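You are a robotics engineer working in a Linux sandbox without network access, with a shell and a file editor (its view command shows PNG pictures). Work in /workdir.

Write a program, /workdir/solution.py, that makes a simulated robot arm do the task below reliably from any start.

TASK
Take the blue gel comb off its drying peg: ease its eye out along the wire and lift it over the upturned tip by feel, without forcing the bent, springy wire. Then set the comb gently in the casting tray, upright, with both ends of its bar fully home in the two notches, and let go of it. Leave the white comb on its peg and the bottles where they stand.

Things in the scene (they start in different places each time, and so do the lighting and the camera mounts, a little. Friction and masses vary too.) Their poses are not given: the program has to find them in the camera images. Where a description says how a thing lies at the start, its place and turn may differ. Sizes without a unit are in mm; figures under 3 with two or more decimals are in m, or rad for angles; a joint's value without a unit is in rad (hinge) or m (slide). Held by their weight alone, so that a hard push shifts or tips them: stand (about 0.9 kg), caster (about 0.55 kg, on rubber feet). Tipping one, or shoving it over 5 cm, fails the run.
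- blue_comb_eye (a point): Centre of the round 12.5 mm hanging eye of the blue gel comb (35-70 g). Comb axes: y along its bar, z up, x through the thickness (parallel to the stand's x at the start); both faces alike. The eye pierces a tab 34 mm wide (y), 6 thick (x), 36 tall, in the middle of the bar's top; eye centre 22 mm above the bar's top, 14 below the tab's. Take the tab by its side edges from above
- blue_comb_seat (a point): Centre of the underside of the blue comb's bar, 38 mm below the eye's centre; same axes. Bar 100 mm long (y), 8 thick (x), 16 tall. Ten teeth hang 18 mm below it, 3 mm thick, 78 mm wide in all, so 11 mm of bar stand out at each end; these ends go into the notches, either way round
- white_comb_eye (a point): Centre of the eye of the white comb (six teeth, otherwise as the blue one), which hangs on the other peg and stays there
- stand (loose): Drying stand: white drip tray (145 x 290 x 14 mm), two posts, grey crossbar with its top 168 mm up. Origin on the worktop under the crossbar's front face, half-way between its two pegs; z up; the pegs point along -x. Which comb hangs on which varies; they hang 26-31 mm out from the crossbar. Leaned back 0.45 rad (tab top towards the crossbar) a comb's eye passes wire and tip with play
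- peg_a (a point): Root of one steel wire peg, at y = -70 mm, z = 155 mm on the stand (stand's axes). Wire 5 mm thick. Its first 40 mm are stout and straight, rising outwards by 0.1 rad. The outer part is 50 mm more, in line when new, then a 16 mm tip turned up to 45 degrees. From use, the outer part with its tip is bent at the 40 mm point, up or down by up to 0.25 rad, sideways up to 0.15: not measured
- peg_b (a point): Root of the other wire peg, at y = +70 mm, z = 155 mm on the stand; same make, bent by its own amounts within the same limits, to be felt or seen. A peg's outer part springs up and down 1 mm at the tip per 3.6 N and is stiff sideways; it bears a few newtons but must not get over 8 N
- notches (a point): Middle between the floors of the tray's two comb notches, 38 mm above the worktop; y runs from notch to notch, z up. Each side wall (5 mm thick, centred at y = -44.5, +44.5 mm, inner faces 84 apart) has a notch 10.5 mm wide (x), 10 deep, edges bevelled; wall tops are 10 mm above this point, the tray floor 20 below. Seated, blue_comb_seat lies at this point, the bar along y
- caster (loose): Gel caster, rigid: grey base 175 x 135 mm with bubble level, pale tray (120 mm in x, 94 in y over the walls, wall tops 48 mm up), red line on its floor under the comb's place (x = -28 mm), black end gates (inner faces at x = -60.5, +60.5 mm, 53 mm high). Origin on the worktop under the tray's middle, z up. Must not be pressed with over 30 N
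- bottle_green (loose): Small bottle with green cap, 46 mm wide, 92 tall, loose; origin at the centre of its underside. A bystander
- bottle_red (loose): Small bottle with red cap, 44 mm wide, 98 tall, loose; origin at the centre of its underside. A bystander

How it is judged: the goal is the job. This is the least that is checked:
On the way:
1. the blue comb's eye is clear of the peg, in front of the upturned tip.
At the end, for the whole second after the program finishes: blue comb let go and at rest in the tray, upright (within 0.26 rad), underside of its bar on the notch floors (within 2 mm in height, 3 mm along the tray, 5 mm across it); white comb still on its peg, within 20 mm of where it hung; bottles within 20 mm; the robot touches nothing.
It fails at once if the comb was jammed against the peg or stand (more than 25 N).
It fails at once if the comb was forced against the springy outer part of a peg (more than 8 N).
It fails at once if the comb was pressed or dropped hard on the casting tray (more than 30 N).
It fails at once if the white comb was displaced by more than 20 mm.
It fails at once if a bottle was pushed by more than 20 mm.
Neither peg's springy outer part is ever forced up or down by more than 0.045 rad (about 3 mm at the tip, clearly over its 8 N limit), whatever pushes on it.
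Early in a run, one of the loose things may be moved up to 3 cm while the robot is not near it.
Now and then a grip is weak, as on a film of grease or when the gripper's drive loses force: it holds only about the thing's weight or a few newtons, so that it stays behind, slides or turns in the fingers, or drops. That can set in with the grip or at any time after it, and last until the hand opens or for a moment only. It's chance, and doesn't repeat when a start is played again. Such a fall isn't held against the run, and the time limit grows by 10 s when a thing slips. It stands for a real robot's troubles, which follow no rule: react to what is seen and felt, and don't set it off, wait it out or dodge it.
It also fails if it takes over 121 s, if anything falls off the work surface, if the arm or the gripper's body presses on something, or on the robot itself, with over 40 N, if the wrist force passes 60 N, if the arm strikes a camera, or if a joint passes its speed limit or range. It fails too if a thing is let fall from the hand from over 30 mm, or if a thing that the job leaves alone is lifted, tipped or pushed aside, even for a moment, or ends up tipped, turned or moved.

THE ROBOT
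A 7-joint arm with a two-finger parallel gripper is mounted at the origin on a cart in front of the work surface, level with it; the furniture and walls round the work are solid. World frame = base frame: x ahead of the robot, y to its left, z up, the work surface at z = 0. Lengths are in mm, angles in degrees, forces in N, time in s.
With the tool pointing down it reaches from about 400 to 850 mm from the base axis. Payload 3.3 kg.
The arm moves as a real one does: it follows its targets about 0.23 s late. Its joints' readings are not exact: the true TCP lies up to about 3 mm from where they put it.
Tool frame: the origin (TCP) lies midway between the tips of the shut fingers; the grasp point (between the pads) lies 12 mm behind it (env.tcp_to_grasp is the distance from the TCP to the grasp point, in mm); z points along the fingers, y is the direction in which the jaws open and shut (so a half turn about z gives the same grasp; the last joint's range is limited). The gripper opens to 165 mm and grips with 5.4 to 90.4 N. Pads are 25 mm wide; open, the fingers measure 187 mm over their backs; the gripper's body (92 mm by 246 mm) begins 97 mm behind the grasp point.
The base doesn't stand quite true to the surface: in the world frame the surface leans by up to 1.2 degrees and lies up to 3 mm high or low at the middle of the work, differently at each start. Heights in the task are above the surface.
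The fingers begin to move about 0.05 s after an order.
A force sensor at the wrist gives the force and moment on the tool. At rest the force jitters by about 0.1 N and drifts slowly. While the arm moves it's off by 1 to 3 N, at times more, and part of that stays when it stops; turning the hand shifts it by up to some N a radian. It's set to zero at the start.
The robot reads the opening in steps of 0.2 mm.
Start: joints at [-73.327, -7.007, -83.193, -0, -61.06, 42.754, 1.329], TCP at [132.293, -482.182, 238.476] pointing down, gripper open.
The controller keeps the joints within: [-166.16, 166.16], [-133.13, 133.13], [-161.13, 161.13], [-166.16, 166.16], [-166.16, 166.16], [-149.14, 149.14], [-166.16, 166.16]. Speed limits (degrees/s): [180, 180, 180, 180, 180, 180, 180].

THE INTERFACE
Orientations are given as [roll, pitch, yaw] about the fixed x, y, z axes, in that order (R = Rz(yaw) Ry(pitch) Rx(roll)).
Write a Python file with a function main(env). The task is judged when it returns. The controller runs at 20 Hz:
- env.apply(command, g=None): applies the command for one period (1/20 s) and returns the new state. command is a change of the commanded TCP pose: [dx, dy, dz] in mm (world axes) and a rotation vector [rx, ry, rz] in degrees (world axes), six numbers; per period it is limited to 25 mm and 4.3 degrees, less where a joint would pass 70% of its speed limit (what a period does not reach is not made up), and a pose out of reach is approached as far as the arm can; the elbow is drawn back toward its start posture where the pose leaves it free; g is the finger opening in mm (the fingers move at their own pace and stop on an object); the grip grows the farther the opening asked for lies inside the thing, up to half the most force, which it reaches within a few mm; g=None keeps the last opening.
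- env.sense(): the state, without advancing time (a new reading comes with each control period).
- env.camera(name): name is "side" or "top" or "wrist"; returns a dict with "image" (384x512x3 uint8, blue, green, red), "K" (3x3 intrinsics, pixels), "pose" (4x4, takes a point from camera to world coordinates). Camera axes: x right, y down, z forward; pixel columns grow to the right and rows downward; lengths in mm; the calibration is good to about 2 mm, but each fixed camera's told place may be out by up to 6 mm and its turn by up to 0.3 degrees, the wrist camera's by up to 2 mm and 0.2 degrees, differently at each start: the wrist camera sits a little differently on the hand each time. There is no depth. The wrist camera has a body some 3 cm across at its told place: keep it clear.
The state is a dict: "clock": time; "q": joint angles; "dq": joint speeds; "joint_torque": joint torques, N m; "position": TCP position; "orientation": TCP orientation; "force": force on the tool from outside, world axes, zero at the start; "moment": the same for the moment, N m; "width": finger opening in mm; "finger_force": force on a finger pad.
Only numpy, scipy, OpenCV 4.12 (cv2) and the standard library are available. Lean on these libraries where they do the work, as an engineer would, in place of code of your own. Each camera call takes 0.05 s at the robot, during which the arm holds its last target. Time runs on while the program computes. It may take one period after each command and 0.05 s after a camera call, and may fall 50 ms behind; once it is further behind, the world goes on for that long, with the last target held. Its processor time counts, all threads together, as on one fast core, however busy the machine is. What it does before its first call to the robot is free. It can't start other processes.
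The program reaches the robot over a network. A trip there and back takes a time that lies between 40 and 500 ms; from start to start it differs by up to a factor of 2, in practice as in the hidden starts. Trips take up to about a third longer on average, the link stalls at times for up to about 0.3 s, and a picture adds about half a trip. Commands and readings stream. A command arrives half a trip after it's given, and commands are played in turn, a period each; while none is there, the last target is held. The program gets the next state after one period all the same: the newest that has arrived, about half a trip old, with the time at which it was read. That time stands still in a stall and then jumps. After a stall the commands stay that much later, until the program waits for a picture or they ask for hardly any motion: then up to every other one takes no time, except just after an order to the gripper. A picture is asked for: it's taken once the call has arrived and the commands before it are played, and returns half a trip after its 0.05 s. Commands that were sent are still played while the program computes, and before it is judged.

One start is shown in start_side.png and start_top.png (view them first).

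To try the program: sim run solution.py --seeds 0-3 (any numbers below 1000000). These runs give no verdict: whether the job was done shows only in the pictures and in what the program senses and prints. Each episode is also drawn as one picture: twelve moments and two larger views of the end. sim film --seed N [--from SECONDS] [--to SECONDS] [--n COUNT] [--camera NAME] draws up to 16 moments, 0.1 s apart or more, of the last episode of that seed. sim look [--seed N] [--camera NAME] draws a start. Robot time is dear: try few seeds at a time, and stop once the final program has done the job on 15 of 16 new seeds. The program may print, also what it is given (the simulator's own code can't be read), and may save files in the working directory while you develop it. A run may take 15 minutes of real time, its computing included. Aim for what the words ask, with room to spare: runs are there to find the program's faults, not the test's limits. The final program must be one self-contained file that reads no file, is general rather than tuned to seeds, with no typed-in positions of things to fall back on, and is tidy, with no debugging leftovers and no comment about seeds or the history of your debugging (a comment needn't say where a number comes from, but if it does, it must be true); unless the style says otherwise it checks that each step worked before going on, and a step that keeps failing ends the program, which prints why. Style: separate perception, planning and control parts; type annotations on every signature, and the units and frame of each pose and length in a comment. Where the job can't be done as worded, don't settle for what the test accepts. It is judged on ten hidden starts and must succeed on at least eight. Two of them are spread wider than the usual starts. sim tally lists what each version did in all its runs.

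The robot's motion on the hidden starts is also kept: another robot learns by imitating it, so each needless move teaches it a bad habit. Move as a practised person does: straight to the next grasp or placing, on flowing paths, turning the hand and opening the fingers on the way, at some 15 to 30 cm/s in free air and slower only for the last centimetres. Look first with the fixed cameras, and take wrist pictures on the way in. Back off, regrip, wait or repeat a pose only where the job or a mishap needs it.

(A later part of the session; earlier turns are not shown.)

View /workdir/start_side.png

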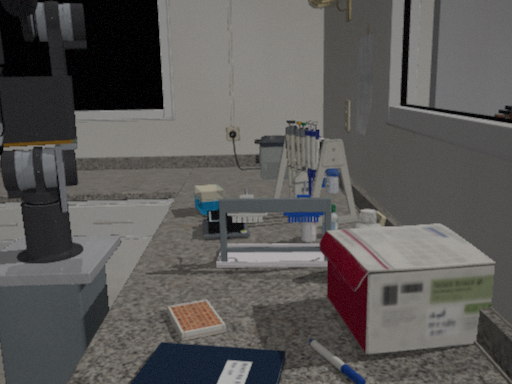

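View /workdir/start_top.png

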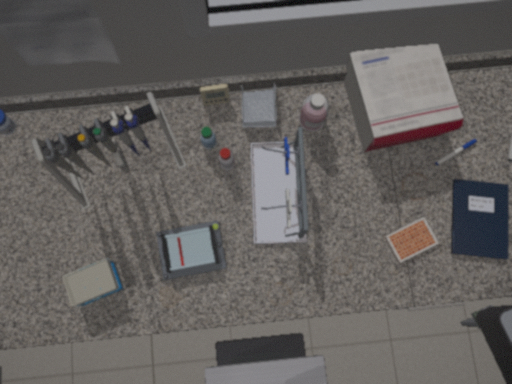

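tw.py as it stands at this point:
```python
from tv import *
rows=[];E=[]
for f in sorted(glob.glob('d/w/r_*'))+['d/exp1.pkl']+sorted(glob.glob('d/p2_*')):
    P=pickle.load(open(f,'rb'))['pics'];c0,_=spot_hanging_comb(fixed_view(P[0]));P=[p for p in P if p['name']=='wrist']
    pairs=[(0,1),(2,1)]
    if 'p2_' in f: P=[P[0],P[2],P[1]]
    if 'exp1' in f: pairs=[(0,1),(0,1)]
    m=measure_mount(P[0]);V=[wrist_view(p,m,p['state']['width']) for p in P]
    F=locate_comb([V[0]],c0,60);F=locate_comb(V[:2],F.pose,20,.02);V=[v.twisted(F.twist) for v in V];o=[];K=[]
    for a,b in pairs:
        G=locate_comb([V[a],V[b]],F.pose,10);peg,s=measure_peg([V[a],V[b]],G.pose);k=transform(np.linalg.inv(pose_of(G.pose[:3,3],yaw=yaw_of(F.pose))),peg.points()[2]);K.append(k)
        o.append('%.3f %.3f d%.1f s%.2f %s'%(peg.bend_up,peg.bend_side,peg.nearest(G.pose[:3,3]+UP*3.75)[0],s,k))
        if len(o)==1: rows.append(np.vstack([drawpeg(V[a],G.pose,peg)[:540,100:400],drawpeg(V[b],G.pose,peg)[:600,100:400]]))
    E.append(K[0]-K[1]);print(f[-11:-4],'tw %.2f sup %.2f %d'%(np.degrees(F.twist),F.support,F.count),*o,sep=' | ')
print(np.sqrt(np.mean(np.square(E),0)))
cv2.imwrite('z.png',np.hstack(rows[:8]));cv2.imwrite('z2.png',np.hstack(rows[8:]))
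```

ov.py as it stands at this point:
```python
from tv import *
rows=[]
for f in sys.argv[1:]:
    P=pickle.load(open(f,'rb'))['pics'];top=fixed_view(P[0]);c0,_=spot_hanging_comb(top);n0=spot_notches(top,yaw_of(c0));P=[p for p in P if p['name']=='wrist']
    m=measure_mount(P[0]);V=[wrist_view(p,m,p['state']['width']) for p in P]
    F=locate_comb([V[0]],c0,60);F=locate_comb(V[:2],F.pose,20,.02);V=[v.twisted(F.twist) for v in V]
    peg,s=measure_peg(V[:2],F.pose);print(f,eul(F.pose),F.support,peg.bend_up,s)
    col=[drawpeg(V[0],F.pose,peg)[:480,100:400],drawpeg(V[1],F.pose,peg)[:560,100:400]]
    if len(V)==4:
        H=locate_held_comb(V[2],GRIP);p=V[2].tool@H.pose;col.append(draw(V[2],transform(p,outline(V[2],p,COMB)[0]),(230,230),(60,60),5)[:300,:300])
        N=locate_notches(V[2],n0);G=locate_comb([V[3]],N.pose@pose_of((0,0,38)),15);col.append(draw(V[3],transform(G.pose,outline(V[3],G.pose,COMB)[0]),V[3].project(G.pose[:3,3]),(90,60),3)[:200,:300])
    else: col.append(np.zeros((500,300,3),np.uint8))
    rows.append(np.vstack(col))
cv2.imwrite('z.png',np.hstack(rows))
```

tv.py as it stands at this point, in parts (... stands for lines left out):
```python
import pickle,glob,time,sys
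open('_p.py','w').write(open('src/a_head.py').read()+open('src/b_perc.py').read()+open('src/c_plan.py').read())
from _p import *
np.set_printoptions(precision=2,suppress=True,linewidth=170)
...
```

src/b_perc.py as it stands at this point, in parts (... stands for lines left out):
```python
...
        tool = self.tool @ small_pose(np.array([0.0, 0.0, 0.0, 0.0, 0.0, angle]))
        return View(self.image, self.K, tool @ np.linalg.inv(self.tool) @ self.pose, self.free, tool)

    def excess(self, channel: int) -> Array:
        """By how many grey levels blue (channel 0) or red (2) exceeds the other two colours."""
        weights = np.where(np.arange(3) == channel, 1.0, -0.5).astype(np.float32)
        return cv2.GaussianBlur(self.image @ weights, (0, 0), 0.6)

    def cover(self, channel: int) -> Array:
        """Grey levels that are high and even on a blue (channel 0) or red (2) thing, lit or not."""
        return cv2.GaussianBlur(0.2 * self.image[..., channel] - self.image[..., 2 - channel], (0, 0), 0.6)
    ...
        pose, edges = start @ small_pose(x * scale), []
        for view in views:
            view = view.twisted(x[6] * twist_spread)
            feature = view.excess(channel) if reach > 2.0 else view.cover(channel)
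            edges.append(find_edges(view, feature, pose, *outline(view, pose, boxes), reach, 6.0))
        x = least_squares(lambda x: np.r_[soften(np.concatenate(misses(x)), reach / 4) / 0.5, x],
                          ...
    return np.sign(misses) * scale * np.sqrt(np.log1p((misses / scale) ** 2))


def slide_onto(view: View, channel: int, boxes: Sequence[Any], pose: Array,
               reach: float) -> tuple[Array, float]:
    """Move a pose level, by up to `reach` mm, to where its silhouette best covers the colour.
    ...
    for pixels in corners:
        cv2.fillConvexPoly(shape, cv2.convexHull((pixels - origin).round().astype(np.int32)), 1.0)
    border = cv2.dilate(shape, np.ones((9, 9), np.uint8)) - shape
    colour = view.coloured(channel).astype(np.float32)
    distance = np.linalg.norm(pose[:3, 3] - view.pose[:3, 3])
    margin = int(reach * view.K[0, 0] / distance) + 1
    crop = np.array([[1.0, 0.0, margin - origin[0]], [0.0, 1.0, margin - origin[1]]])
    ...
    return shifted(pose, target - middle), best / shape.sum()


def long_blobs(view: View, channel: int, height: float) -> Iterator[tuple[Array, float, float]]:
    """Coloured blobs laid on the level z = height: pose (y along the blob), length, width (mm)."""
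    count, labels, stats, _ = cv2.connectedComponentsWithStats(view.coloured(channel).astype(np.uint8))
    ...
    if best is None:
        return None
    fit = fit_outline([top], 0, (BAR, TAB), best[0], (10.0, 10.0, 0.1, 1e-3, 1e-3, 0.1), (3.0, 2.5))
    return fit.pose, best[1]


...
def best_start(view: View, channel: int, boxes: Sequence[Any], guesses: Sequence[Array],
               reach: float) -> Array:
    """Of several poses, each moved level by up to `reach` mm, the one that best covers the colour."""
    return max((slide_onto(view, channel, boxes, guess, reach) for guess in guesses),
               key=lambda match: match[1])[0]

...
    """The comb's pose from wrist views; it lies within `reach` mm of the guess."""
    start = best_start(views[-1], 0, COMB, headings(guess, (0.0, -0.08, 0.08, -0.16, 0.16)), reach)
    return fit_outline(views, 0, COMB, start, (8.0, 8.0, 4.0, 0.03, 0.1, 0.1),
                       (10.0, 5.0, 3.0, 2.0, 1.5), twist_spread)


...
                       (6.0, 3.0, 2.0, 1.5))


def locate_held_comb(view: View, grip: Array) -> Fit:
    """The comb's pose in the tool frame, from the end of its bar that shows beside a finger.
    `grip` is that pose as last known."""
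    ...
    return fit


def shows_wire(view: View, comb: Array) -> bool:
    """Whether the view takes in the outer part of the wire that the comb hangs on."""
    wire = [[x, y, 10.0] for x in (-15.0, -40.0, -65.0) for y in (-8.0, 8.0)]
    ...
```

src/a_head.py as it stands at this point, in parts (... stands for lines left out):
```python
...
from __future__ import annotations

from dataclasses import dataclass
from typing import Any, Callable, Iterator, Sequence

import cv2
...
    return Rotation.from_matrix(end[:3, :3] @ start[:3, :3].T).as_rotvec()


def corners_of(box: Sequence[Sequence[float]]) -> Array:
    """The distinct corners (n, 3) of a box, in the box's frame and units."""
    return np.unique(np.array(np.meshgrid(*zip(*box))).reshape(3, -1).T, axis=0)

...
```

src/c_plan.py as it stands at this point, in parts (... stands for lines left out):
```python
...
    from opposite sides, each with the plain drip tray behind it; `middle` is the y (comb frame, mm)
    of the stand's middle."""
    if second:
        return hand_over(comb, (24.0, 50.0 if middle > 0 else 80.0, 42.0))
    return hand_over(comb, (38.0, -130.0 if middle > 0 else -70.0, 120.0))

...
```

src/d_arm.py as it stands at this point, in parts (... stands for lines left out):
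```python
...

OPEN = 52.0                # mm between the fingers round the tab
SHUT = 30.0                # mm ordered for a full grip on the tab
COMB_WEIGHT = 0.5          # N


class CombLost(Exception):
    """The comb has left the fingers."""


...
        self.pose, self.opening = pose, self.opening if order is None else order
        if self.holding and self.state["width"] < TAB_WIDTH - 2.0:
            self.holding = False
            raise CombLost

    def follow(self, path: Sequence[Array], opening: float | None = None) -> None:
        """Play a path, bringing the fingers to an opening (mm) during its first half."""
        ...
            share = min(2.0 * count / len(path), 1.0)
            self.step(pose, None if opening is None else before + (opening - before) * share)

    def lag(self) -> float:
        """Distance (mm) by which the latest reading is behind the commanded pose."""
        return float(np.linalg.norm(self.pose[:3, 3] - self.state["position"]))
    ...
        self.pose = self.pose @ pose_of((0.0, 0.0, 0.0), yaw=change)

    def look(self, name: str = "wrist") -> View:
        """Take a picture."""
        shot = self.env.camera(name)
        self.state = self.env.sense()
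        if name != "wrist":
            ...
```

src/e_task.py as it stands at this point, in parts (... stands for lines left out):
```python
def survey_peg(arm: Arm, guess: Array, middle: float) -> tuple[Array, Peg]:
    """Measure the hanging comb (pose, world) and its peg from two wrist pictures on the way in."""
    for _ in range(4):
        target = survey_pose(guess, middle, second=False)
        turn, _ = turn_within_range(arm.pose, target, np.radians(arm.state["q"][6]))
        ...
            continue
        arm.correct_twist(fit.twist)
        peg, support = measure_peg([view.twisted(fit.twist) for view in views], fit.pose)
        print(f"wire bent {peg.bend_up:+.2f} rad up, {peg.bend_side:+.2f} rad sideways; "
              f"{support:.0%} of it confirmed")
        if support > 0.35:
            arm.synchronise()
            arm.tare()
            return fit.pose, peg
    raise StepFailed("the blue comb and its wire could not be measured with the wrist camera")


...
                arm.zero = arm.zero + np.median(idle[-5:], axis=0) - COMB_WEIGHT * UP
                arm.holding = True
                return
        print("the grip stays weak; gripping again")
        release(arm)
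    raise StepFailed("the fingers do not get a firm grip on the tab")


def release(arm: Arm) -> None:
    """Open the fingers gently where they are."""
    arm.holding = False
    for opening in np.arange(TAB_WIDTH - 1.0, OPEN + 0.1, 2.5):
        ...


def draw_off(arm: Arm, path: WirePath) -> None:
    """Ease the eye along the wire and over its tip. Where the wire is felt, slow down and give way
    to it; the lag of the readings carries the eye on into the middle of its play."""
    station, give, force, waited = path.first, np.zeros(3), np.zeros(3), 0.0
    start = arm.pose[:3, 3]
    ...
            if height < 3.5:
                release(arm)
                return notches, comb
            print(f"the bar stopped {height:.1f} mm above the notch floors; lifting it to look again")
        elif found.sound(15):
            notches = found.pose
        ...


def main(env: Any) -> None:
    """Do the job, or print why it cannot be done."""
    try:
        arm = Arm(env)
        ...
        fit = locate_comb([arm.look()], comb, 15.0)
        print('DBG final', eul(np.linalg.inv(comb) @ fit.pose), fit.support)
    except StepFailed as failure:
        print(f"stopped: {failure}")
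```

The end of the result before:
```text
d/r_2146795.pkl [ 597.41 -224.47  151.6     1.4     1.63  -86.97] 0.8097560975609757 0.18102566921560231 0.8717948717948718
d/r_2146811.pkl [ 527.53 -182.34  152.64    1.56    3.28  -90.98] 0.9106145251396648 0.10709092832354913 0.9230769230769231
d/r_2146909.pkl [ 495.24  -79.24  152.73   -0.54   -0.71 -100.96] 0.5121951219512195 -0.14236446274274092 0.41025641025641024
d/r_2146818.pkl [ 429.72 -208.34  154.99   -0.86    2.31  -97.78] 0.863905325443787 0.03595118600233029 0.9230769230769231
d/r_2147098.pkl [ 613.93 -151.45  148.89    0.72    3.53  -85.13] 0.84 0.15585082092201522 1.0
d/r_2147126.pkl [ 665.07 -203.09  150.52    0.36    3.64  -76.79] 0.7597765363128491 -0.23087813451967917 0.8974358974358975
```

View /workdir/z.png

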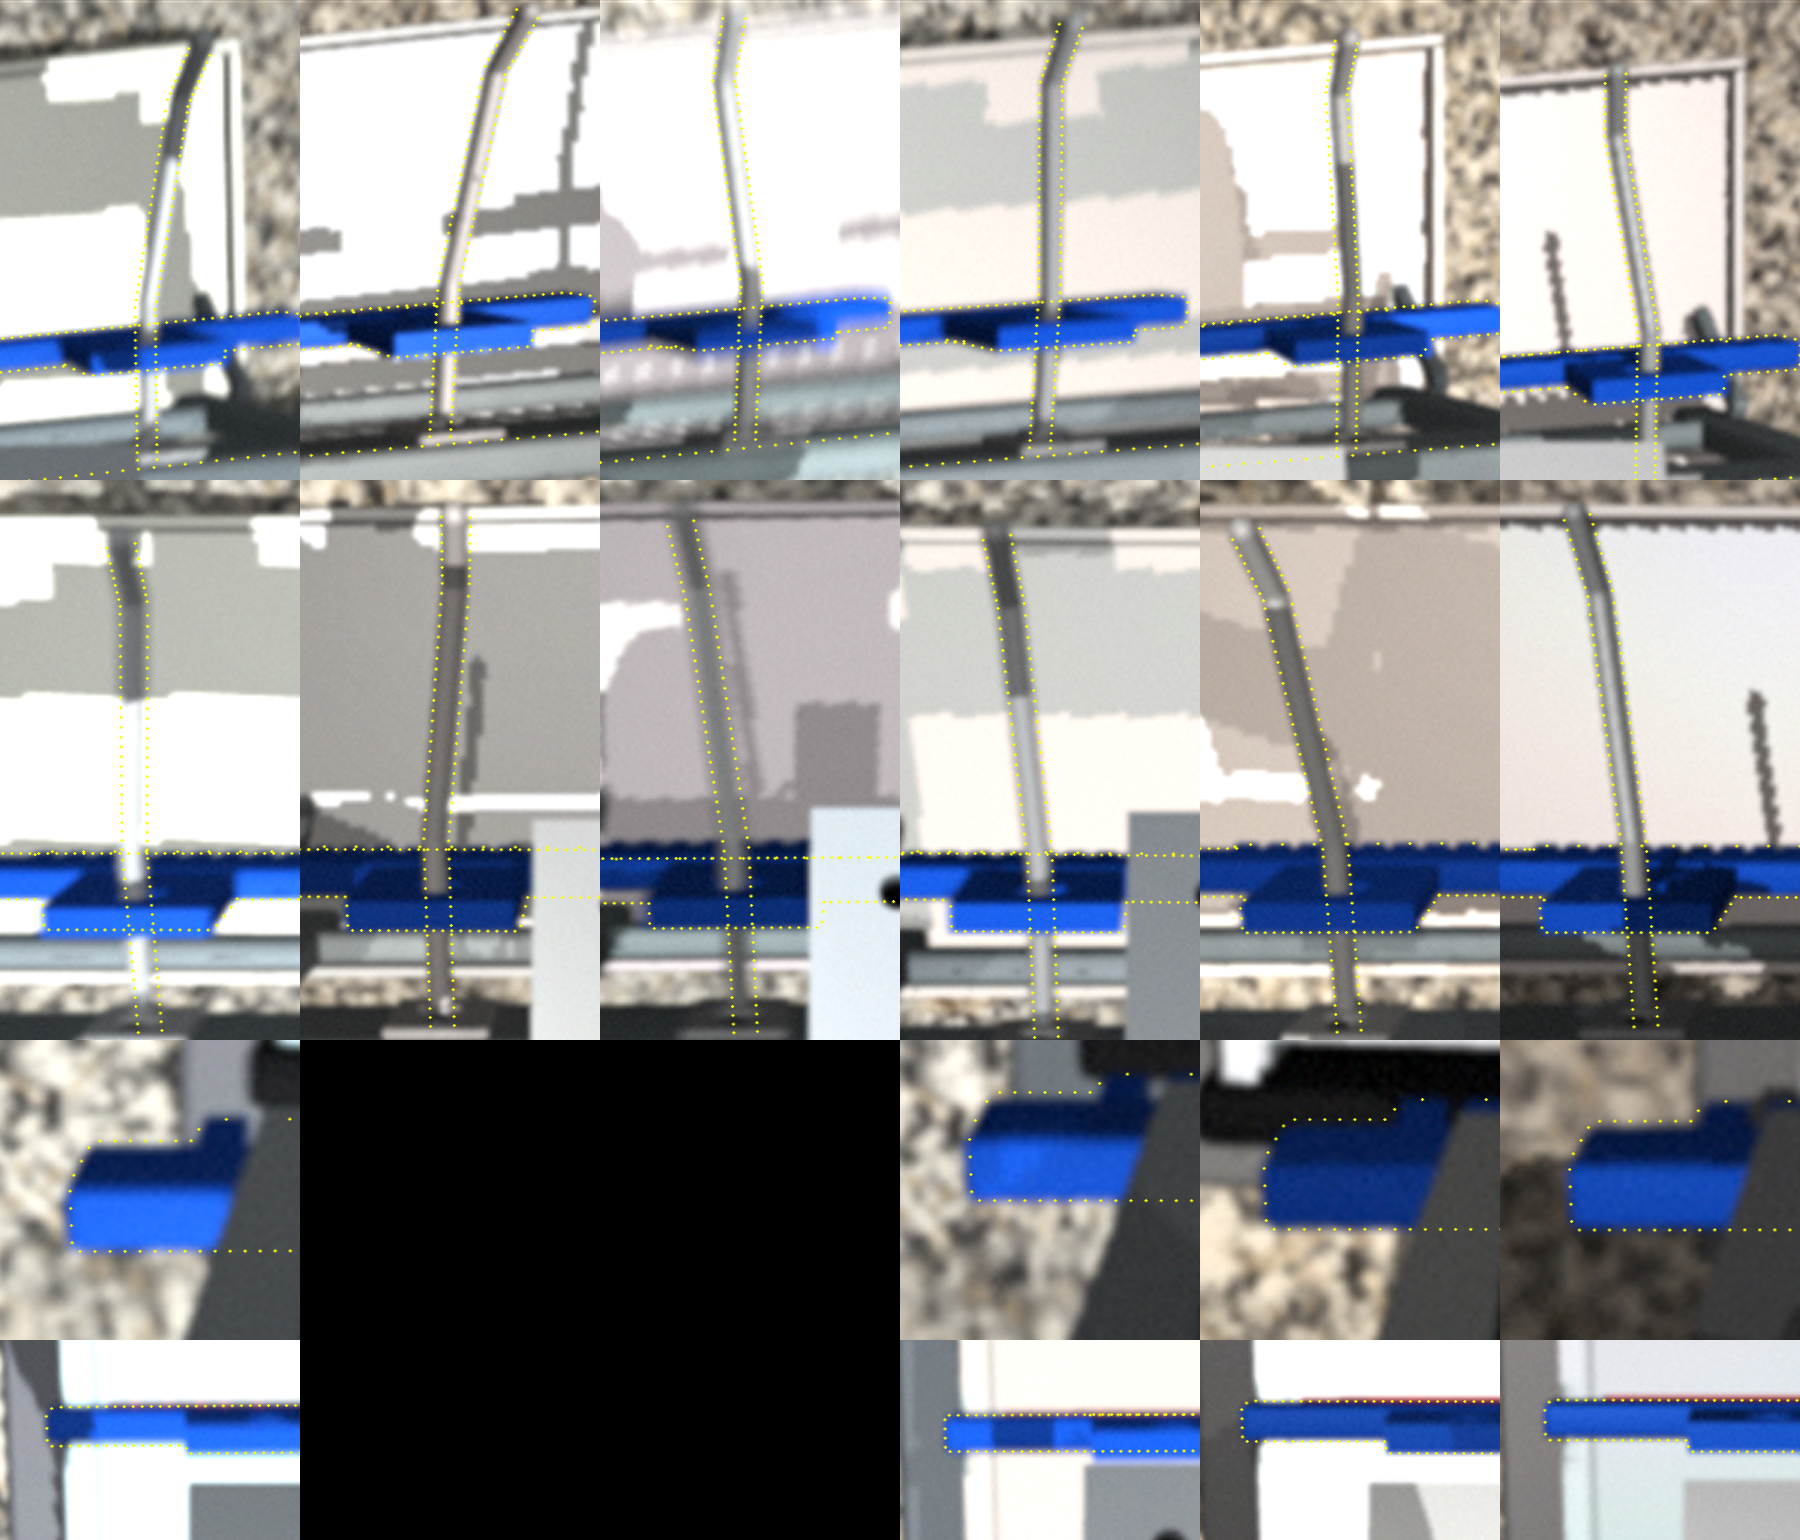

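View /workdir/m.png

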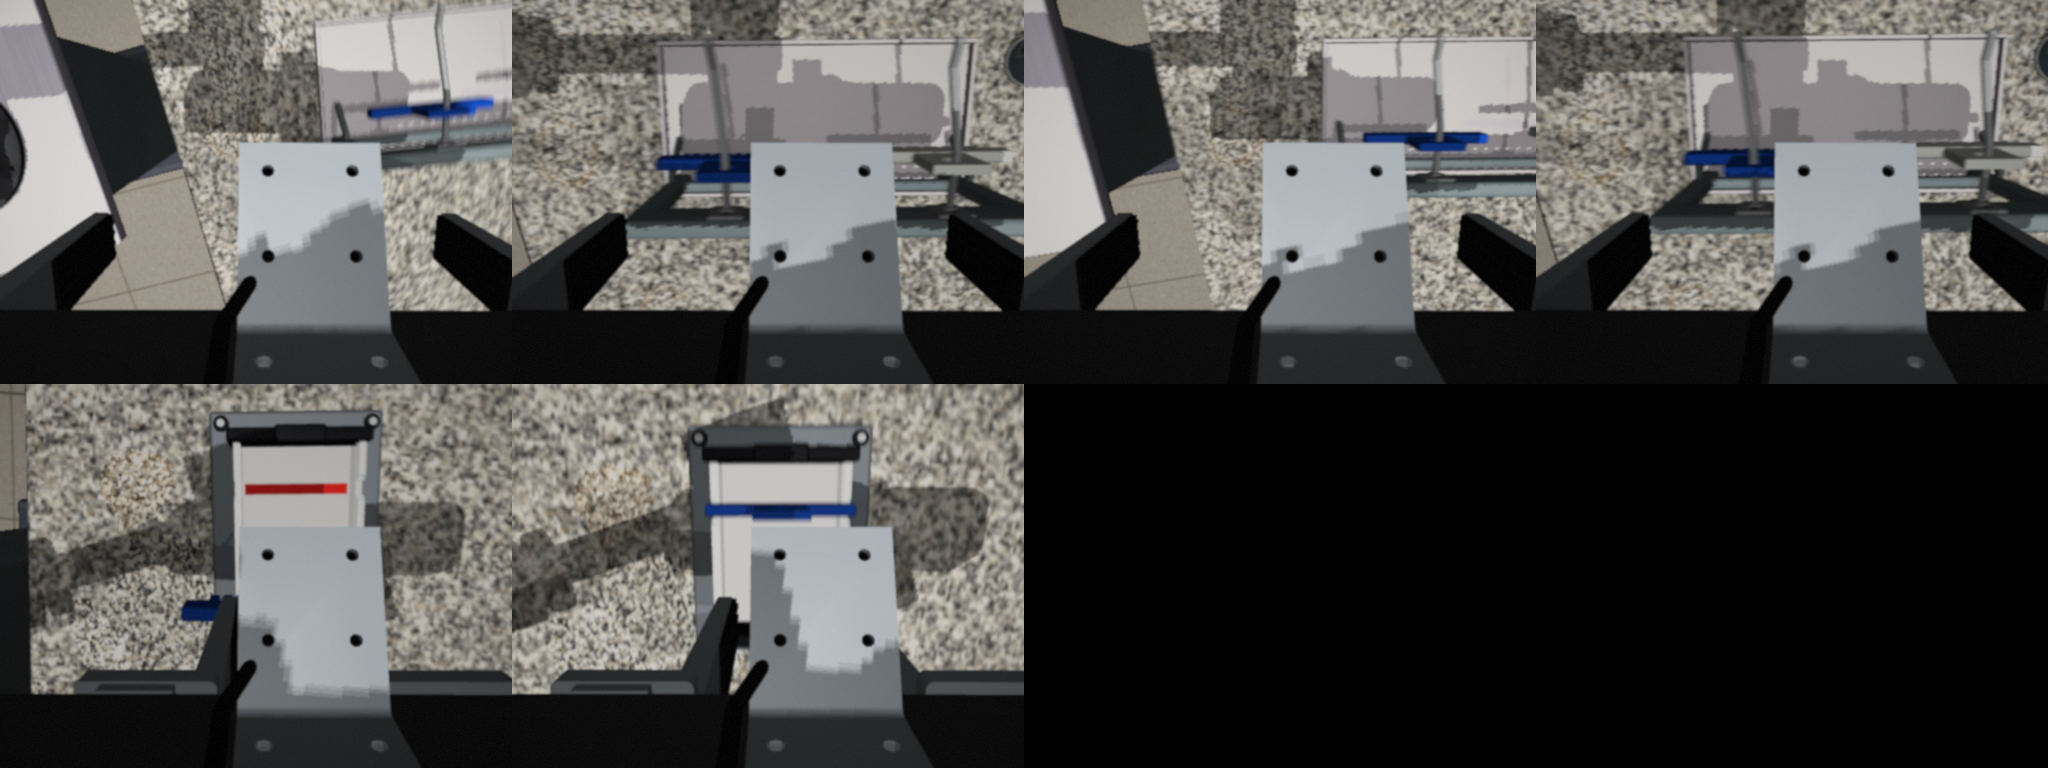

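```bash
cd /workdir; python3 - <<'E'
s=open('src/b_perc.py').read()
a=s.index('    def excess(');b=s.index('    def cover(')
s=s[:a]+'''    def hue(self, channel: int) -> Array:
        """Percent by which blue (channel 0) or red (2) outweighs the other of the two."""
        own, other = self.image[..., channel], self.image[..., 2 - channel]
        return cv2.GaussianBlur(100.0 * (own - other) / (own + other + 20.0), (0, 0), 0.6)

'''+s[b:]
s=s.replace("view.excess(channel) if reach > 2.0","view.hue(channel) if reach > 2.0")
s=s.replace("(10.0, 5.0, 3.0, 2.0, 1.5), twist_spread","(10.0, 5.0, 3.0, 2.0, 2.0, 1.5), twist_spread")
s=s.replace("    return fit.pose, best[1]","    return fit.pose @ pose_of((0.0, 0.0, 0.0), pitch=WIRE_RISE / 2), best[1]")

a=s.index('def slide_onto(');b=s.index('def long_blobs(')
s=s[:a]+'''def silhouette(view: View, pose: Array, boxes: Sequence[Any], origin: Array, size: Array) -> Array:
    """Mask (float32) of posed boxes in a window of the picture, given its corner and size (pixels)."""
    shape = np.zeros(size[::-1], np.float32)
    for box in boxes:
        pixels = view.project(transform(pose, corners_of(box))) - origin
        cv2.fillConvexPoly(shape, cv2.convexHull(pixels.round().astype(np.int32)), 1.0)
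    return shape


def slide_onto(view: View, colour: Array, boxes: Sequence[Any], pose: Array,
               reach: float) -> tuple[Array, float]:
    """Move a pose level, by up to `reach` mm, to where its silhouette best covers a colour mask.
    Also returns the match, which is the higher the better."""
    corners = view.project(transform(pose, np.vstack([corners_of(box) for box in boxes])))
    origin = np.floor(corners.min(axis=0)) - 6
    size = np.ceil(corners.max(axis=0) - origin).astype(int) + 6
    shape = silhouette(view, pose, boxes, origin, size)
    margin = int(reach * view.K[0, 0] / np.linalg.norm(pose[:3, 3] - view.pose[:3, 3])) + 1
    votes = np.where(colour, 1.0, np.where(view.free, -1.0, 0.0)).astype(np.float32)
    window = cv2.warpAffine(votes, np.c_[np.eye(2), margin - origin], tuple(size + 2 * margin))
    _, match, _, place = cv2.minMaxLoc(cv2.matchTemplate(window, shape, cv2.TM_CCORR))
    middle = transform(pose, np.mean(boxes[0], axis=0))
    target = view.on_level(view.project(middle[None]) + np.array(place) - margin, middle[2])[0]
    return shifted(pose, target - middle), match


'''+s[b:]
s=s.replace('''    return max((slide_onto(view, channel, boxes, guess, reach) for guess in guesses),''','''    colour = view.coloured(channel)
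    return max((slide_onto(view, colour, boxes, guess, reach) for guess in guesses),''')
a=s.index('def locate_held_comb(');b=s.index('def shows_wire(')
s=s[:a]+'''def locate_held_comb(view: View, grip: Array) -> Array:
    """The comb's pose in the tool frame, from the end of its bar that shows beside a finger.
    `grip` is that pose as last known; it is kept if the picture tells nothing better."""
    def refine(start: Array, slide: float, turn: float) -> Fit:
        return fit_outline([view], 0, COMB, view.tool @ start, (2.0, 0.5, slide, 0.003, turn, 0.005),
                           (5.0, 3.0, 2.0, 1.5))

    fit = refine(grip, 0.3, 0.01)
    moved = np.linalg.norm(fit.pose[:3, 3] - transform(view.tool, grip[:3, 3]))
    if fit.support < 0.55 or moved > 3.0:
        origin, size = np.array([150, 100]), np.array([110, HAND_BODY_ROW - 100])
        window = np.s_[origin[1]:origin[1] + size[1], origin[0]:origin[0] + size[0]]
        blue, free = view.coloured(0)[window], view.free[window]

        def mismatch(slip: tuple[float, float, float]) -> float:
            shape = silhouette(view, view.tool @ slipped(grip, *slip), COMB, origin, size) > 0
            return np.sum((shape & free) != blue) + np.sum((np.array(slip) / [1.0, 2.5, 0.15]) ** 2)

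        slips = product(np.arange(-9.0, 10.0, 1.5), np.arange(-8.0, 23.0, 4.0), np.arange(-0.9, 0.95, 0.1))
        fit = refine(slipped(grip, *min(slips, key=mismatch)), 3.0, 0.1)
    return np.linalg.inv(view.tool) @ fit.pose if fit.support > 0.45 and fit.count >= 8 else grip


def slipped(grip: Array, sideways: float, outwards: float, turn: float) -> Array:
    """The comb's pose in the tool frame after sliding along the tool's x and z (mm) and turning
    about the jaws' axis (rad)."""
    return shifted(grip @ pose_of((0.0, 0.0, 0.0), pitch=turn), np.array([sideways, 0.0, outwards]))


def blue_near(view: View, place: Array, radius: float) -> Array:
    """Mask of the blue pixels within `radius` mm of a place (world, mm), on its level."""
    mask = view.coloured(0)
    rows, columns = np.nonzero(mask)
    far = np.linalg.norm(view.on_level(np.c_[columns, rows], place[2]) - place, axis=1) > radius
    mask[rows[far], columns[far]] = False
    return mask


def spot_lost_comb(top: View, first_top: View, hung: Array, lost_at: Array) -> Array | None:
    """Rough place (world, mm) of the comb: the blue near where it was lost, leaving out other
    things that were blue at the start, when the comb was at `hung` (world, mm)."""
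    others = first_top.coloured(0) & ~blue_near(first_top, hung, 80.0)
    level = np.r_[lost_at[:2], NOTCH_HEIGHT]
    new = blue_near(top, level, 300.0) & (cv2.dilate(others.astype(np.uint8), np.ones((7, 7))) == 0)
    _, density, _, pixel = cv2.minMaxLoc(cv2.GaussianBlur(new.astype(np.float32), (0, 0), 10.0))
    return top.on_level(np.array([pixel]), level[2])[0] if density > 0.02 else None


def locate_lost_comb(views: Sequence[View], place: Array) -> Fit | None:
    """The comb's pose, whichever way it hangs or lies, from two wrist views of a place (world, mm)."""
    masks = [blue_near(view, place, 130.0) for view in views]
    if min(mask.sum() for mask in masks) < 150:
        return None
    pixels = [np.argwhere(mask)[:, ::-1] for mask in masks]
    centre = least_squares(lambda point: np.concatenate(
        [view.project(point) - blob.mean(axis=0) for view, blob in zip(views, pixels)]), place).x
    along = np.linalg.eigh(np.cov(views[-1].on_level(pixels[-1], centre[2])[:, :2].T))[1][:, 1]
    starts = [slide_onto(views[-1], masks[-1], COMB, pose @ pose_of((0.0, 0.0, 26.0)), 20.0)
              for pitch in np.arange(-4, 5) * np.pi / 6
              for pose in headings(pose_of(centre, pitch=pitch, yaw=np.arctan2(-along[0], along[1])),
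                                   (-0.3, -0.15, 0.0, 0.15, 0.3))]
    fits = [fit_outline(views, 0, COMB, start, (15.0, 15.0, 15.0, 0.2, 0.4, 0.2),
                        (14.0, 10.0, 6.0, 4.0, 3.0, 2.0, 1.5))
            for start, _ in sorted(starts, key=lambda match: -match[1])[:8]]
    return max(fits, key=lambda fit: fit.support * np.sqrt(fit.count))


'''+s[b:]
open('src/b_perc.py','w').write(s)

s=open('src/a_head.py').read()
s=s.replace("from typing import Any, Callable, Iterator, Sequence","from functools import cache\nfrom itertools import product\nfrom typing import Any, Iterator, Sequence")
s=s.replace("def corners_of(","@cache\ndef corners_of(")
open('src/a_head.py','w').write(s)

s=open('src/c_plan.py').read()
s=s.replace("50.0 if middle > 0 else 80.0","55.0 if middle > 0 else 78.0")
s+='''def grasp_path(start: Array, target: Array, back: float) -> list[Array]:
    """Way to a grasp that ends along the fingers' direction, from about `back` mm away."""
    via = [transform(target, [0.0, 0.0, -distance]) for distance in (back, 0.9 * back)]
    return flowing_path(start, target, via, arrive=35.0, turned_by=0.7)


# Boxes round the hand (tool frame, mm): open fingers, body, camera with its plate, wrist.
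HAND = (((-12.5, -37.0, -109.0), (12.5, 37.0, 0.0)), ((-46.0, -123.0, -260.0), (46.0, 123.0, -100.0)),
        ((-92.0, -30.0, -230.0), (-40.0, 30.0, -120.0)), ((-60.0, -60.0, -450.0), (60.0, 60.0, -260.0)))
STEEPEST_GRIP = np.radians(62.0)   # most the hand may lean when it seats the comb
SAFE_HEIGHT = 240.0                # mm; TCP height that clears the stand with the hand upright


@dataclass
class Scene:
    """What has been measured of the things that stay put."""
    first_top: View   # the top camera's picture at the start
    hung: Array       # comb frame -> world as it first hung, mm
    peg: Peg
    middle: float     # y of the stand's middle in the peg frame, mm
    notches: Array    # notch frame -> world, mm

    def obstacles(self) -> Array:
        """Points (world, mm) spread over the stand, the white comb and the caster."""
        def filled(pose: Array, boxes: Sequence[Any]) -> Array:
            grids = [np.meshgrid(*[np.linspace(low, high, int((high - low) / 12.0) + 2)
                                   for low, high in zip(*box)]) for box in boxes]
            return transform(pose, np.vstack([np.reshape(grid, (3, -1)).T for grid in grids]))

        other = self.middle
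        stand = [((0, -135, -25), (14, 135, 13)), ((-118, -145, -150), (-115, 145, -141)),
                 ((-36, other - 50, -60), (-20, other + 50, 14))]
        for side in (-1, 1):
            stand += [((-40, side * 128 - 7, -150), (14, side * 128 + 7, -60)),
                      ((0, side * 128 - 7, -60), (14, side * 128 + 7, 0)),
                      ((-118, side * 143 - 2, -150), (27, side * 143 + 2, -141)),
                      ((-105, side * 70 - 10, -8), (0, side * 70 + 10, 35))]
        caster = [((-60, -68, -38), (116, 68, -24)), ((-44, -52, -24), (-33, 52, 15)),
                  ((89, -52, -24), (100, 52, 15)), ((-33, -47, -24), (89, -42, 10)),
                  ((-33, 42, -24), (89, 47, 10))]
        half_turn = np.pi if np.cos(yaw_of(self.notches) - yaw_of(self.hung)) < 0 else 0.0
        return np.vstack([filled(self.peg.pose @ pose_of((0.0, self.middle, 0.0)), stand),
                          filled(self.notches @ pose_of((0.0, 0.0, 0.0), yaw=half_turn), caster)])


def clearance(poses: Sequence[Array], obstacles: Array) -> float:
    """Least distance (mm) between the hand, at any of the tool poses, and the obstacle points."""
    local = np.vstack([transform(np.linalg.inv(pose), obstacles) for pose in poses])
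    return min(float(np.linalg.norm(local - np.clip(local, *box), axis=1).min()) for box in HAND)


def upright_over(tool: Array, height: float = SAFE_HEIGHT) -> Array:
    """Tool pose pointing down, with the heading of the given one, above its wrist's lower end."""
    return pose_of((*transform(tool, [0.0, 0.0, -120.0])[:2], height), yaw=yaw_of(tool)) @ pose_of(
        (0.0, 0.0, 0.0), pitch=np.pi)


def grips_on(comb: Array) -> Iterator[Array]:
    """Ways to hold a loose comb by its tab's edges (comb frame in the tool frame, mm), the ones
    that need the least lean at the tray first."""
    if comb[2, 2] > 0.75:
        yield GRIP
        return
    upper_face = np.sign(comb[2, 0])
    for angle in np.radians([45.0, 30.0, 55.0, 60.0, 75.0, 90.0, 105.0, 120.0, 135.0]):
        tool = pose_of((0.0, 0.0, 0.0), pitch=upper_face * angle) @ HAND_DOWN
        # The pads' leading corner reaches just to the tab's lower face.
        corner = tool[:3, 0] * 12.5 * -np.sign(tool[0, 0] * upper_face) * min(abs(np.cos(angle)) * 4, 1)
        tool[:3, 3] = np.array([-3.0 * upper_face, 0.0, -2.0]) - corner
        if (comb @ tool)[2, 2] < -0.68:
            yield np.linalg.inv(tool)


def lean_of(grip: Array) -> float:
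    """Angle (rad) between the fingers and the comb's downward direction."""
    return float(np.arccos(np.clip(-grip[2, 2], -1.0, 1.0)))


def plan_pick(comb: Array, obstacles: Array) -> Array | None:
    """Tool pose that takes a loose comb without touching anything. The hand does not lean far
    away from the robot, where the bottles and other things stand unmeasured."""
    for grip in grips_on(comb):
        tool = tool_for(comb, grip)
        outwards = -tool[:2, 2] @ unit(tool[:2, 3])
        if outwards > 0.3 and np.linalg.norm(transform(tool, [0.0, 0.0, -200.0])[:2]) > 640.0:
            continue
        if clearance(grasp_path(upright_over(tool), tool, 110.0)[::2] + [tool], obstacles) > 2.0:
            return tool
    return None


def plan_lay_down(comb: Array, scene: Scene) -> Array:
    """Pose for a flat comb on free worktop between stand and caster, turned so that it can be
    taken with the hand leaning over its tab. `comb` is the pose it was picked up from."""
    obstacles, face = scene.obstacles(), np.sign(comb[2, 0])
    between = (transform(scene.peg.pose, [-118.0, scene.middle, 0.0]) + scene.notches[:3, 3]) / 2
    height = (scene.hung[2, 3] - EYE_HEIGHT + scene.notches[2, 3] - NOTCH_HEIGHT) / 2 + 4.0
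    places = [np.array([between[0] + x, between[1] + y, height])
              for x in np.arange(-160.0, 101.0, 20.0) for y in np.arange(-100.0, 61.0, 20.0)]
    places = [place for place in places if place[0] > 400.0 and np.linalg.norm(place[:2]) < 620.0]
    place = max(places, key=lambda place: np.linalg.norm(obstacles - place, axis=1).min())
    options = headings(pose_of(place, pitch=-face * np.pi / 2), np.arange(12) * np.pi / 6)
    options = [pose @ pose_of((0.0, 0.0, 21.0)) for pose in options]
    inward = [pose for pose in options if pose[:2, 2] @ unit(place[:2]) < 0.2]
    return max(inward, key=lambda pose: clearance([tool_for(pose, next(grips_on(pose)))], obstacles[
        obstacles[:, 2] > 25.0]))


def roomier_way_round(scene: Scene, grip: Array) -> Array:
    """The notch pose turned so that a leaning hand leans towards the stand if there is room for
    it, and away otherwise."""
    ways = headings(scene.notches, (0.0, np.pi))
    if lean_of(grip) < 0.3:
        return ways[0]
    tools = [tool_for(way @ pose_of((0.0, 0.0, SEAT_BELOW_EYE)), grip) for way in ways]
    towards = int(np.argmin([tool[:3, 2] @ scene.peg.pose[:3, 0] for tool in tools]))
    obstacles = scene.obstacles()
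    raised = [shifted(tools[towards], UP * height) for height in (0.0, 30.0, 60.0)]
    return ways[towards if clearance(raised, obstacles[obstacles[:, 2] > 70.0]) > 20.0 else 1 - towards]


'''
open('src/c_plan.py','w').write(s)

s=open('src/d_arm.py').read()
s=s.replace('''        """Take a picture."""
        shot''','''        """Take a picture; for the wrist camera, let the arm run out first so that it is sharp."""
        for _ in range(6 if name == "wrist" else 0):
            self.step(self.pose)
        shot''')
s=s.replace('''    def lag(self)''','''    def travel(self, target: Array, opening: float | None = None) -> None:
        """Go straight to a tool pose, the hand pointing down and turning the way its joint allows."""
        turn = turn_within_range(self.pose, target, np.radians(self.state["q"][6]))[0]
        turned = Rotation.from_rotvec(turn).as_matrix() @ self.pose[:3, :3]
        rest = Rotation.from_matrix(target[:3, :3] @ turned.T).as_rotvec()
        self.follow(flowing_path(self.pose, target, turn=turn + rest), opening)

    def withdraw(self, target: Array, back: float = 55.0, opening: float | None = None) -> None:
        """Back out along the fingers' direction, by about `back` mm, and go on to a tool pose."""
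        via = [transform(self.pose, [0.0, 0.0, -distance]) for distance in (0.9 * back, back)]
        self.follow(flowing_path(self.pose, target, via), opening)

    def lag(self)''')
s=s.replace('''    """The comb has left the fingers."""''','''    """The comb is no longer held where it should be; the message says what happened."""''').replace("            raise CombLost\n",'            raise CombLost("the comb slipped out of the fingers")\n')
open('src/d_arm.py','w').write(s)
E
cat > src/e_task.py <<'E'
def survey_peg(arm: Arm, guess: Array, middle: float) -> tuple[Array, Peg]:
    """Measure the hanging comb (pose, world) and its peg from two wrist pictures on the way in.
    `middle` is the y (comb frame, mm) of the stand's middle."""
    for _ in range(4):
        arm.travel(survey_pose(guess, middle, second=False))
        first = arm.look()
        rough = locate_comb([first], guess, 60.0)
        print('DBG rough', eul(np.linalg.inv(guess) @ rough.pose), rough.support, rough.count)
        if not rough.sound():
            guess = guess @ pose_of((30.0, 0.0, 0.0))   # most likely hidden by the hand's plate
            continue
        strayed = abs(transform(np.linalg.inv(guess), rough.pose[:3, 3])[1])
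        guess = rough.pose
        if strayed > 25.0 or not shows_wire(first, guess):
            continue
        arm.travel(survey_pose(guess, middle, second=True))
        views = [first, arm.look()]
        fit = locate_comb(views, guess, 20.0, twist_spread=0.02)
        print('DBG fit', eul(fit.pose), fit.support, fit.count, np.degrees(fit.twist))
        if not fit.sound():
            continue
        arm.correct_twist(fit.twist)
        peg, support = measure_peg([view.twisted(fit.twist) for view in views], fit.pose)
        print(f"wire bent {peg.bend_up:+.2f} rad up, {peg.bend_side:+.2f} rad sideways; "
              f"{support:.0%} of it confirmed")
        if support > 0.35:
            arm.synchronise()
            arm.tare()
            return fit.pose, peg
    raise StepFailed("the blue comb and its wire could not be measured with the wrist camera")


def grasp(arm: Arm, target: Array, back: float) -> None:
    """Bring the fingers to a tool pose round the tab, from `back` mm behind it, and close them."""
    arm.follow(grasp_path(arm.pose, target, back), OPEN)
    for _ in range(3):
        idle = [arm.force()]
        for _ in range(60):
            arm.step(target, max(arm.opening - 1.5, SHUT))
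            if arm.state["width"] > TAB_WIDTH + 0.7:
                idle.append(arm.force())
            elif arm.state["width"] < TAB_WIDTH - 2.0:
                raise CombLost("the fingers closed on nothing")
            elif arm.state["finger_force"] > FIRM:
                arm.zero = arm.zero + np.median(idle[-5:], axis=0) - COMB_WEIGHT * UP
                arm.holding = True
                return
        if arm.state["width"] > TAB_WIDTH + 0.7:
            raise CombLost("the fingers closed on something other than the tab")
        print("the grip stays weak; gripping again")
        release(arm)
    raise StepFailed("the fingers do not get a firm grip on the tab")


def release(arm: Arm) -> None:
    """Open the fingers gently where they are."""
    arm.holding = False
    for opening in np.arange(OPEN, max(arm.opening, TAB_WIDTH - 2.0), -2.5)[::-1]:
        arm.step(arm.pose, opening)


def draw_off(arm: Arm, path: WirePath) -> None:
    """Ease the eye along the wire and over its tip. Where the wire is felt, slow down and give way
    to it; the lag of the readings carries the eye on into the middle of its play."""
    knee, end = sum(WIRE_LENGTHS[:2]), sum(WIRE_LENGTHS)
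    start, station = arm.pose[:3, 3], path.first
    give, force = np.zeros(3), np.zeros(3)   # comb axes; mm, N
    blocked, weak = 0.0, 0.0                 # s
    DBG = []
    while station < CLEAR_STATION:
        felt = arm.force() @ path.pose(station)[:3, :3]
        DBG.append(np.r_[station, felt])
        if np.linalg.norm(arm.state["position"] - start) < 3.0 and 0.0 < felt[2] < 12.0:
            felt[:] = 0.0   # the comb still rests on the wire, and the path lifts it off
        force += 0.5 * (felt - force)
        across = force * [0.0, 1.0, 1.0]
        give += unit(across) * np.interp(np.linalg.norm(across), [1.1, 2.2], [0.0, 2.5]) * PERIOD
        ease = np.interp(np.linalg.norm(force), [1.5, 3.5] if station < end + 6.0 else [2.5, 4.5], [1, 0])
        keep_up = np.interp(arm.lag(), [11.0, 16.0], [1.0, 0.0]) if station < end + 6.0 else 1.0
        station += min(ease, keep_up) * path.speed(station) * PERIOD
        arm.step(tool_for(path.pose(station) @ pose_of(give)))

        blocked = blocked + PERIOD if min(ease, keep_up) < 0.2 else 0.0
        weak = weak + PERIOD if arm.state["finger_force"] < FIRM / 2 else 0.0
        if (blocked > 4.0 and station < end - 5.0) or (weak > 0.1 and station < knee + 4.0):
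            raise CombLost("the comb is caught or the grip is weak; leaving it on the wire")
        if blocked > 12.0 or np.linalg.norm(give) > 25.0:
            raise StepFailed("the comb's eye is caught on the wire's tip")
    DBG = np.array(DBG); print('DBG give', give, len(DBG) / 20, [d[np.linalg.norm(d[:, 1:], axis=1).argmax()] for d in (DBG[DBG[:, 0] < 50], DBG[DBG[:, 0] > 50]) if len(d)])


def lower_until_borne(arm: Arm, target: Array, firm_from: float) -> float:
    """Lower the held comb towards a tool pose until it bears, giving way to sideways pushes such as
    the bevels'. It may first touch `firm_from` mm above that pose. Returns the height (mm) above
    the pose at which it came to rest."""
    via = [target[:3, 3] + UP * height for height in (62.0, 50.0)]
    arm.follow(flowing_path(arm.pose, shifted(target, UP * (firm_from - 2.0)), via, arrive=25.0,
                            turned_by=0.7))
    height, give, force, borne = firm_from - 2.0, np.zeros(3), np.zeros(3), 0
    for _ in range(300):
        reached = arm.state["position"][2] - target[2, 3]
        if reached < firm_from + 1.0:
            force += 0.5 * (arm.force() - force)
        sideways = force * [1.0, 1.0, 0.0]
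        give += unit(sideways) * np.clip(0.4 * (np.linalg.norm(sideways) - 0.8), 0.0, 1.5) * PERIOD
        # The command never leads the reading by more than the arm can give without a hard push.
        lead = 0.7 if force[2] > 2.0 else np.interp(reached, [3.0, 6.0], [2.0, 3.5])
        height += np.clip((min(reached, firm_from) - lead - height) / 0.15, -10.0, 12.0) * PERIOD
        arm.step(shifted(target, give + UP * height))
        borne = borne + 1 if force[2] > 2.0 else 0
        if borne >= (3 if reached < 3.5 else 40) or reached < -6.0:
            break
    print('DBG seat', give, force, reached)
    return reached


def seat_comb(arm: Arm, scene: Scene, grip: Array) -> None:
    """From the tray view pose, set the held comb in the notches, let go, and check that it is home.
    `grip` is the comb's pose in the tool frame."""
    tries = 0
    for _ in range(5):
        view = arm.look()
        found, grip = locate_notches(view, scene.notches), locate_held_comb(view, grip)
        print('DBG notch', eul(found.pose), found.support, found.count, eul(grip))
        if found.sound(60):
            scene.notches, tries = found.pose, tries + 1
            arm.synchronise()
            arm.tare()
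            seated = scene.notches @ pose_of((0.0, 0.0, SEAT_BELOW_EYE))
            doubt = 0.0 if np.abs(grip - GRIP).max() < 3.0 else 6.0   # mm, after a slip or a pick-up
            height = lower_until_borne(arm, tool_for(seated, grip), NOTCH_DEPTH + 2.0 + doubt)
            if height < 3.5 + doubt / 2 or tries == 3:
                break
            print(f"the bar stopped {height:.1f} mm above the notch floors; lifting it to look again")
        else:
            scene.notches = found.pose if found.sound(15) else scene.notches @ pose_of((30.0, 0.0, 0.0))
        arm.follow(flowing_path(arm.pose, tray_view_pose(scene.notches), [arm.pose[:3, 3] + UP * 50.0] * 2))
    else:
        raise StepFailed("the tray's red line cannot be measured with the wrist camera")

    release(arm)
    arm.withdraw(tray_view_pose(scene.notches))
    fit = locate_comb([arm.look()], seated, 15.0)
    print('DBG final', eul(np.linalg.inv(seated) @ fit.pose), fit.support)
    if not (fit.sound() and is_seated(fit.pose, scene.notches)):
        raise CombLost("the comb is not home in the notches")


def is_seated(comb: Array, notches: Array) -> bool:
    """Whether a measured comb pose is that of a comb standing in both notches."""
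    relative = np.linalg.inv(notches) @ comb
    ends = transform(relative, [[0.0, y, -SEAT_BELOW_EYE] for y in (-44.5, 44.5)])
    return bool(np.abs(ends[:, 0]).max() < 3.0 and abs(ends[:, 1].mean()) < 4.5
                and ends[:, 2].max() < 4.5 and relative[2, 2] > np.cos(0.2))


def take_from_peg(arm: Arm, scene: Scene, comb: Array) -> Array:
    """Take the hanging comb off its peg and carry it to the tray view pose. Returns the grip."""
    grasp(arm, tool_for(comb), 58.0)
    draw_off(arm, plan_wire_path(scene.peg, comb))
    target = tray_view_pose(scene.notches)
    via = [arm.pose[:3, 3] + scene.peg.pose[:3, :3] @ [-60.0, 0.0, 20.0], target[:3, 3] + UP * 45.0]
    arm.follow(flowing_path(arm.pose, target, via, depart=LEAVING_SPEED))
    return GRIP


def pick_up(arm: Arm, scene: Scene, comb: Array) -> Array:
    """Pick up a loose comb and carry it to the tray view pose. Returns the grip. If it can only be
    taken at an angle that is no good for seating it, lay it down the better way round instead."""
    tool = plan_pick(comb, scene.obstacles())
    if tool is None:
        raise StepFailed("the comb lies where the hand cannot reach its tab")
    ways = [tool, tool @ pose_of((0.0, 0.0, 0.0), yaw=np.pi)]
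    joint = np.radians(arm.state["q"][6])
    ways = [way for way in ways if clearance([way], scene.obstacles()) > 2.0]
    tool = min(ways, key=lambda way: abs(turn_within_range(arm.pose, upright_over(way), joint)[1]))
    if tool[:3, 1] @ comb[:3, 1] > 0:
        comb = comb @ pose_of((0.0, 0.0, 0.0), yaw=np.pi)
    grip = np.linalg.inv(tool) @ comb
    print('DBG pick', eul(tool), eul(grip))
    arm.travel(upright_over(tool), OPEN)
    grasp(arm, tool, 110.0)
    arm.follow(grasp_path(upright_over(tool), tool, 110.0)[-2::-1])

    if lean_of(grip) > STEEPEST_GRIP:
        target = tool_for(plan_lay_down(comb, scene), grip)
        arm.travel(upright_over(target))
        lower_until_borne(arm, target, 8.0)
        raise CombLost("the comb was laid down for a better grip")
    scene.notches = roomier_way_round(scene, grip)
    target = tray_view_pose(scene.notches)
    arm.travel(shifted(target, UP * (SAFE_HEIGHT - target[2, 3])))
    arm.travel(target)
    return grip


def find_comb(arm: Arm, scene: Scene) -> Array:
    """Let go, move out of the top camera's way, and measure the comb's pose (world) anew."""
    lost_at = arm.reading()[:3, 3]
    release(arm)
    arm.withdraw(upright_over(arm.pose), 90.0)
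    scene.notches = max(headings(scene.notches, (0.0, np.pi)), key=lambda way: way[:3, 0] @ scene.hung[:3, 0])
    for behind in (110.0, 200.0):
        arm.travel(hand_over(scene.hung, (behind, scene.middle, SAFE_HEIGHT + 20.0 - EYE_HEIGHT)))
        arm.look()
        place = spot_lost_comb(arm.look("top"), scene.first_top, scene.hung[:3, 3], lost_at)
        if place is None:
            continue
        views, spot = [], pose_of((*place[:2], SAFE_HEIGHT), yaw=yaw_of(scene.hung))
        for side in (-55.0, 70.0):
            arm.travel(hand_over(spot, (66.0, side, 0.0)))
            views.append(arm.look())
        fit = locate_lost_comb(views, place)
        print('DBG lost', place, fit and (eul(fit.pose), fit.support, fit.count))
        if fit is not None and fit.sound():
            arm.synchronise()
            arm.tare()
            flip = np.pi if fit.pose[:3, 1] @ scene.hung[:3, 1] < 0 else 0.0
            return fit.pose @ pose_of((0.0, 0.0, 0.0), yaw=flip)
    raise StepFailed("the comb cannot be found again")


def do_job(arm: Arm) -> None:
    """Find everything, then move the comb from peg to tray, taking it up again after a mishap."""
    top = arm.look("top")
    spotted = spot_hanging_comb(top)
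    if spotted is None:
        raise StepFailed("the top camera shows no blue comb on the stand")
    guess, middle = spotted
    notches = spot_notches(top, yaw_of(guess))
    if notches is None:
        raise StepFailed("the top camera shows no casting tray")
    comb, peg = survey_peg(arm, guess, middle)
    scene = Scene(top, comb, peg, middle, notches)
    for _ in range(5):
        try:
            hanging = peg.nearest(comb[:3, 3])[1] < 9.0
            seat_comb(arm, scene, (take_from_peg if hanging else pick_up)(arm, scene, comb))
            return
        except CombLost as mishap:
            print(mishap)
        comb = find_comb(arm, scene)
        if is_seated(comb, scene.notches):
            return
    raise StepFailed("the comb was lost too often")


def main(env: Any) -> None:
    """Do the job, or print why it cannot be done."""
    try:
        do_job(Arm(env))
        print("the comb is seated in the tray")
    except StepFailed as failure:
        print(f"stopped: {failure}")
E
sed -i 's/^COMB_WEIGHT/FIRM = 30.0                # N on a pad that count as a firm grip\nCOMB_WEIGHT/' src/d_arm.py
python3 tw.py;  python3 ov.py d/r_2146795.pkl d/r_2146811.pkl d/r_2146909.pkl d/r_2146818.pkl d/r_2147098.pkl d/r_2147126.pkl 2>&1 | tail -3
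```

```text
2141774 | tw -0.41 sup 0.82 64 | 0.132 0.132 d29.4 s0.92 [-58.7    6.87  16.47] | 0.120 0.143 d30.0 s0.79 [-58.17   6.97  15.73]
2141904 | tw -0.67 sup 0.85 83 | 0.079 0.062 d31.6 s0.87 [-57.37   3.34  13.61] | 0.079 0.064 d31.6 s0.74 [-57.4    3.27  13.52]
2141912 | tw -0.90 sup 0.82 85 | -0.040 0.138 d30.2 s0.77 [-59.08   6.82   7.92] | -0.031 0.137 d29.4 s0.69 [-59.98   6.99   8.33]
2142072 | tw -0.82 sup 0.91 79 | -0.229 -0.136 d32.0 s0.82 [-57.18  -6.36  -1.69] | -0.217 -0.145 d32.0 s0.67 [-57.16  -6.38  -1.23]
2142079 | tw -0.76 sup 0.81 58 | 0.236 0.130 d26.0 s0.72 [-60.59   6.66  21.75] | 0.287 0.146 d27.0 s0.33 [-58.79   7.08  23.98]
2142085 | tw -0.75 sup 0.91 72 | 0.071 0.080 d28.0 s0.97 [-61.12   3.73  13.61] | 0.071 0.082 d28.0 s0.85 [-61.1    3.69  13.56]
2142088 | tw -0.72 sup 0.92 53 | -0.011 -0.103 d31.4 s0.92 [-58.04  -5.36   9.23] | -0.019 -0.104 d31.6 s0.77 [-57.82  -5.37   8.72]
2142176 | tw -0.60 sup 0.83 67 | -0.148 -0.085 d29.8 s0.92 [-59.82  -3.84   2.46] | -0.145 -0.078 d30.0 s0.79 [-59.72  -3.9    2.53]
2142177 | tw -0.72 sup 0.89 61 | 0.071 0.129 d27.2 s0.79 [-61.56   6.57  13.64] | 0.073 0.120 d27.2 s0.72 [-61.6    6.42  13.65]
d/exp1 | tw -0.61 sup 0.95 82 | 0.076 0.056 d31.6 s0.82 [-57.48   2.7   13.4 ] | 0.076 0.056 d31.6 s0.82 [-57.48   2.7   13.4 ]
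2132045 | tw -0.66 sup 0.89 83 | 0.216 -0.066 d27.6 s0.85 [-59.66  -3.16  20.69] | 0.223 -0.063 d27.8 s0.69 [-59.54  -3.02  20.96]
2132297 | tw -0.75 sup 0.92 60 | -0.080 -0.094 d29.0 s0.97 [-60.67  -4.7    5.95] | -0.076 -0.093 d29.0 s0.87 [-60.68  -4.65   6.16]
2132464 | tw -0.66 sup 0.94 89 | 0.083 0.058 d31.6 s0.64 [-57.43   2.78  13.72] | 0.087 0.060 d31.6 s0.64 [-57.4    2.85  13.94]
2132657 | tw -0.85 sup 0.91 80 | -0.029 0.055 d29.4 s1.00 [-60.37   2.37   8.5 ] | -0.029 0.053 d29.4 s1.00 [-60.42   2.36   8.51]
2132823 | tw -0.48 sup 0.88 80 | -0.178 0.126 d26.8 s0.87 [-62.55   5.94   1.3 ] | -0.083 0.133 d27.4 s0.26 [-62.04   6.54   5.84]
[0.56 0.21 1.34]
    H=locate_held_comb(V[2],GRIP);p=V[2].tool@H.pose;col.append(draw(V[2],transform(p,outline(V[2],p,COMB)[0]),(230,230),(60,60),5)[:300,:300])
                                              ^^^^^^
AttributeError: 'numpy.ndarray' object has no attribute 'pose'
```

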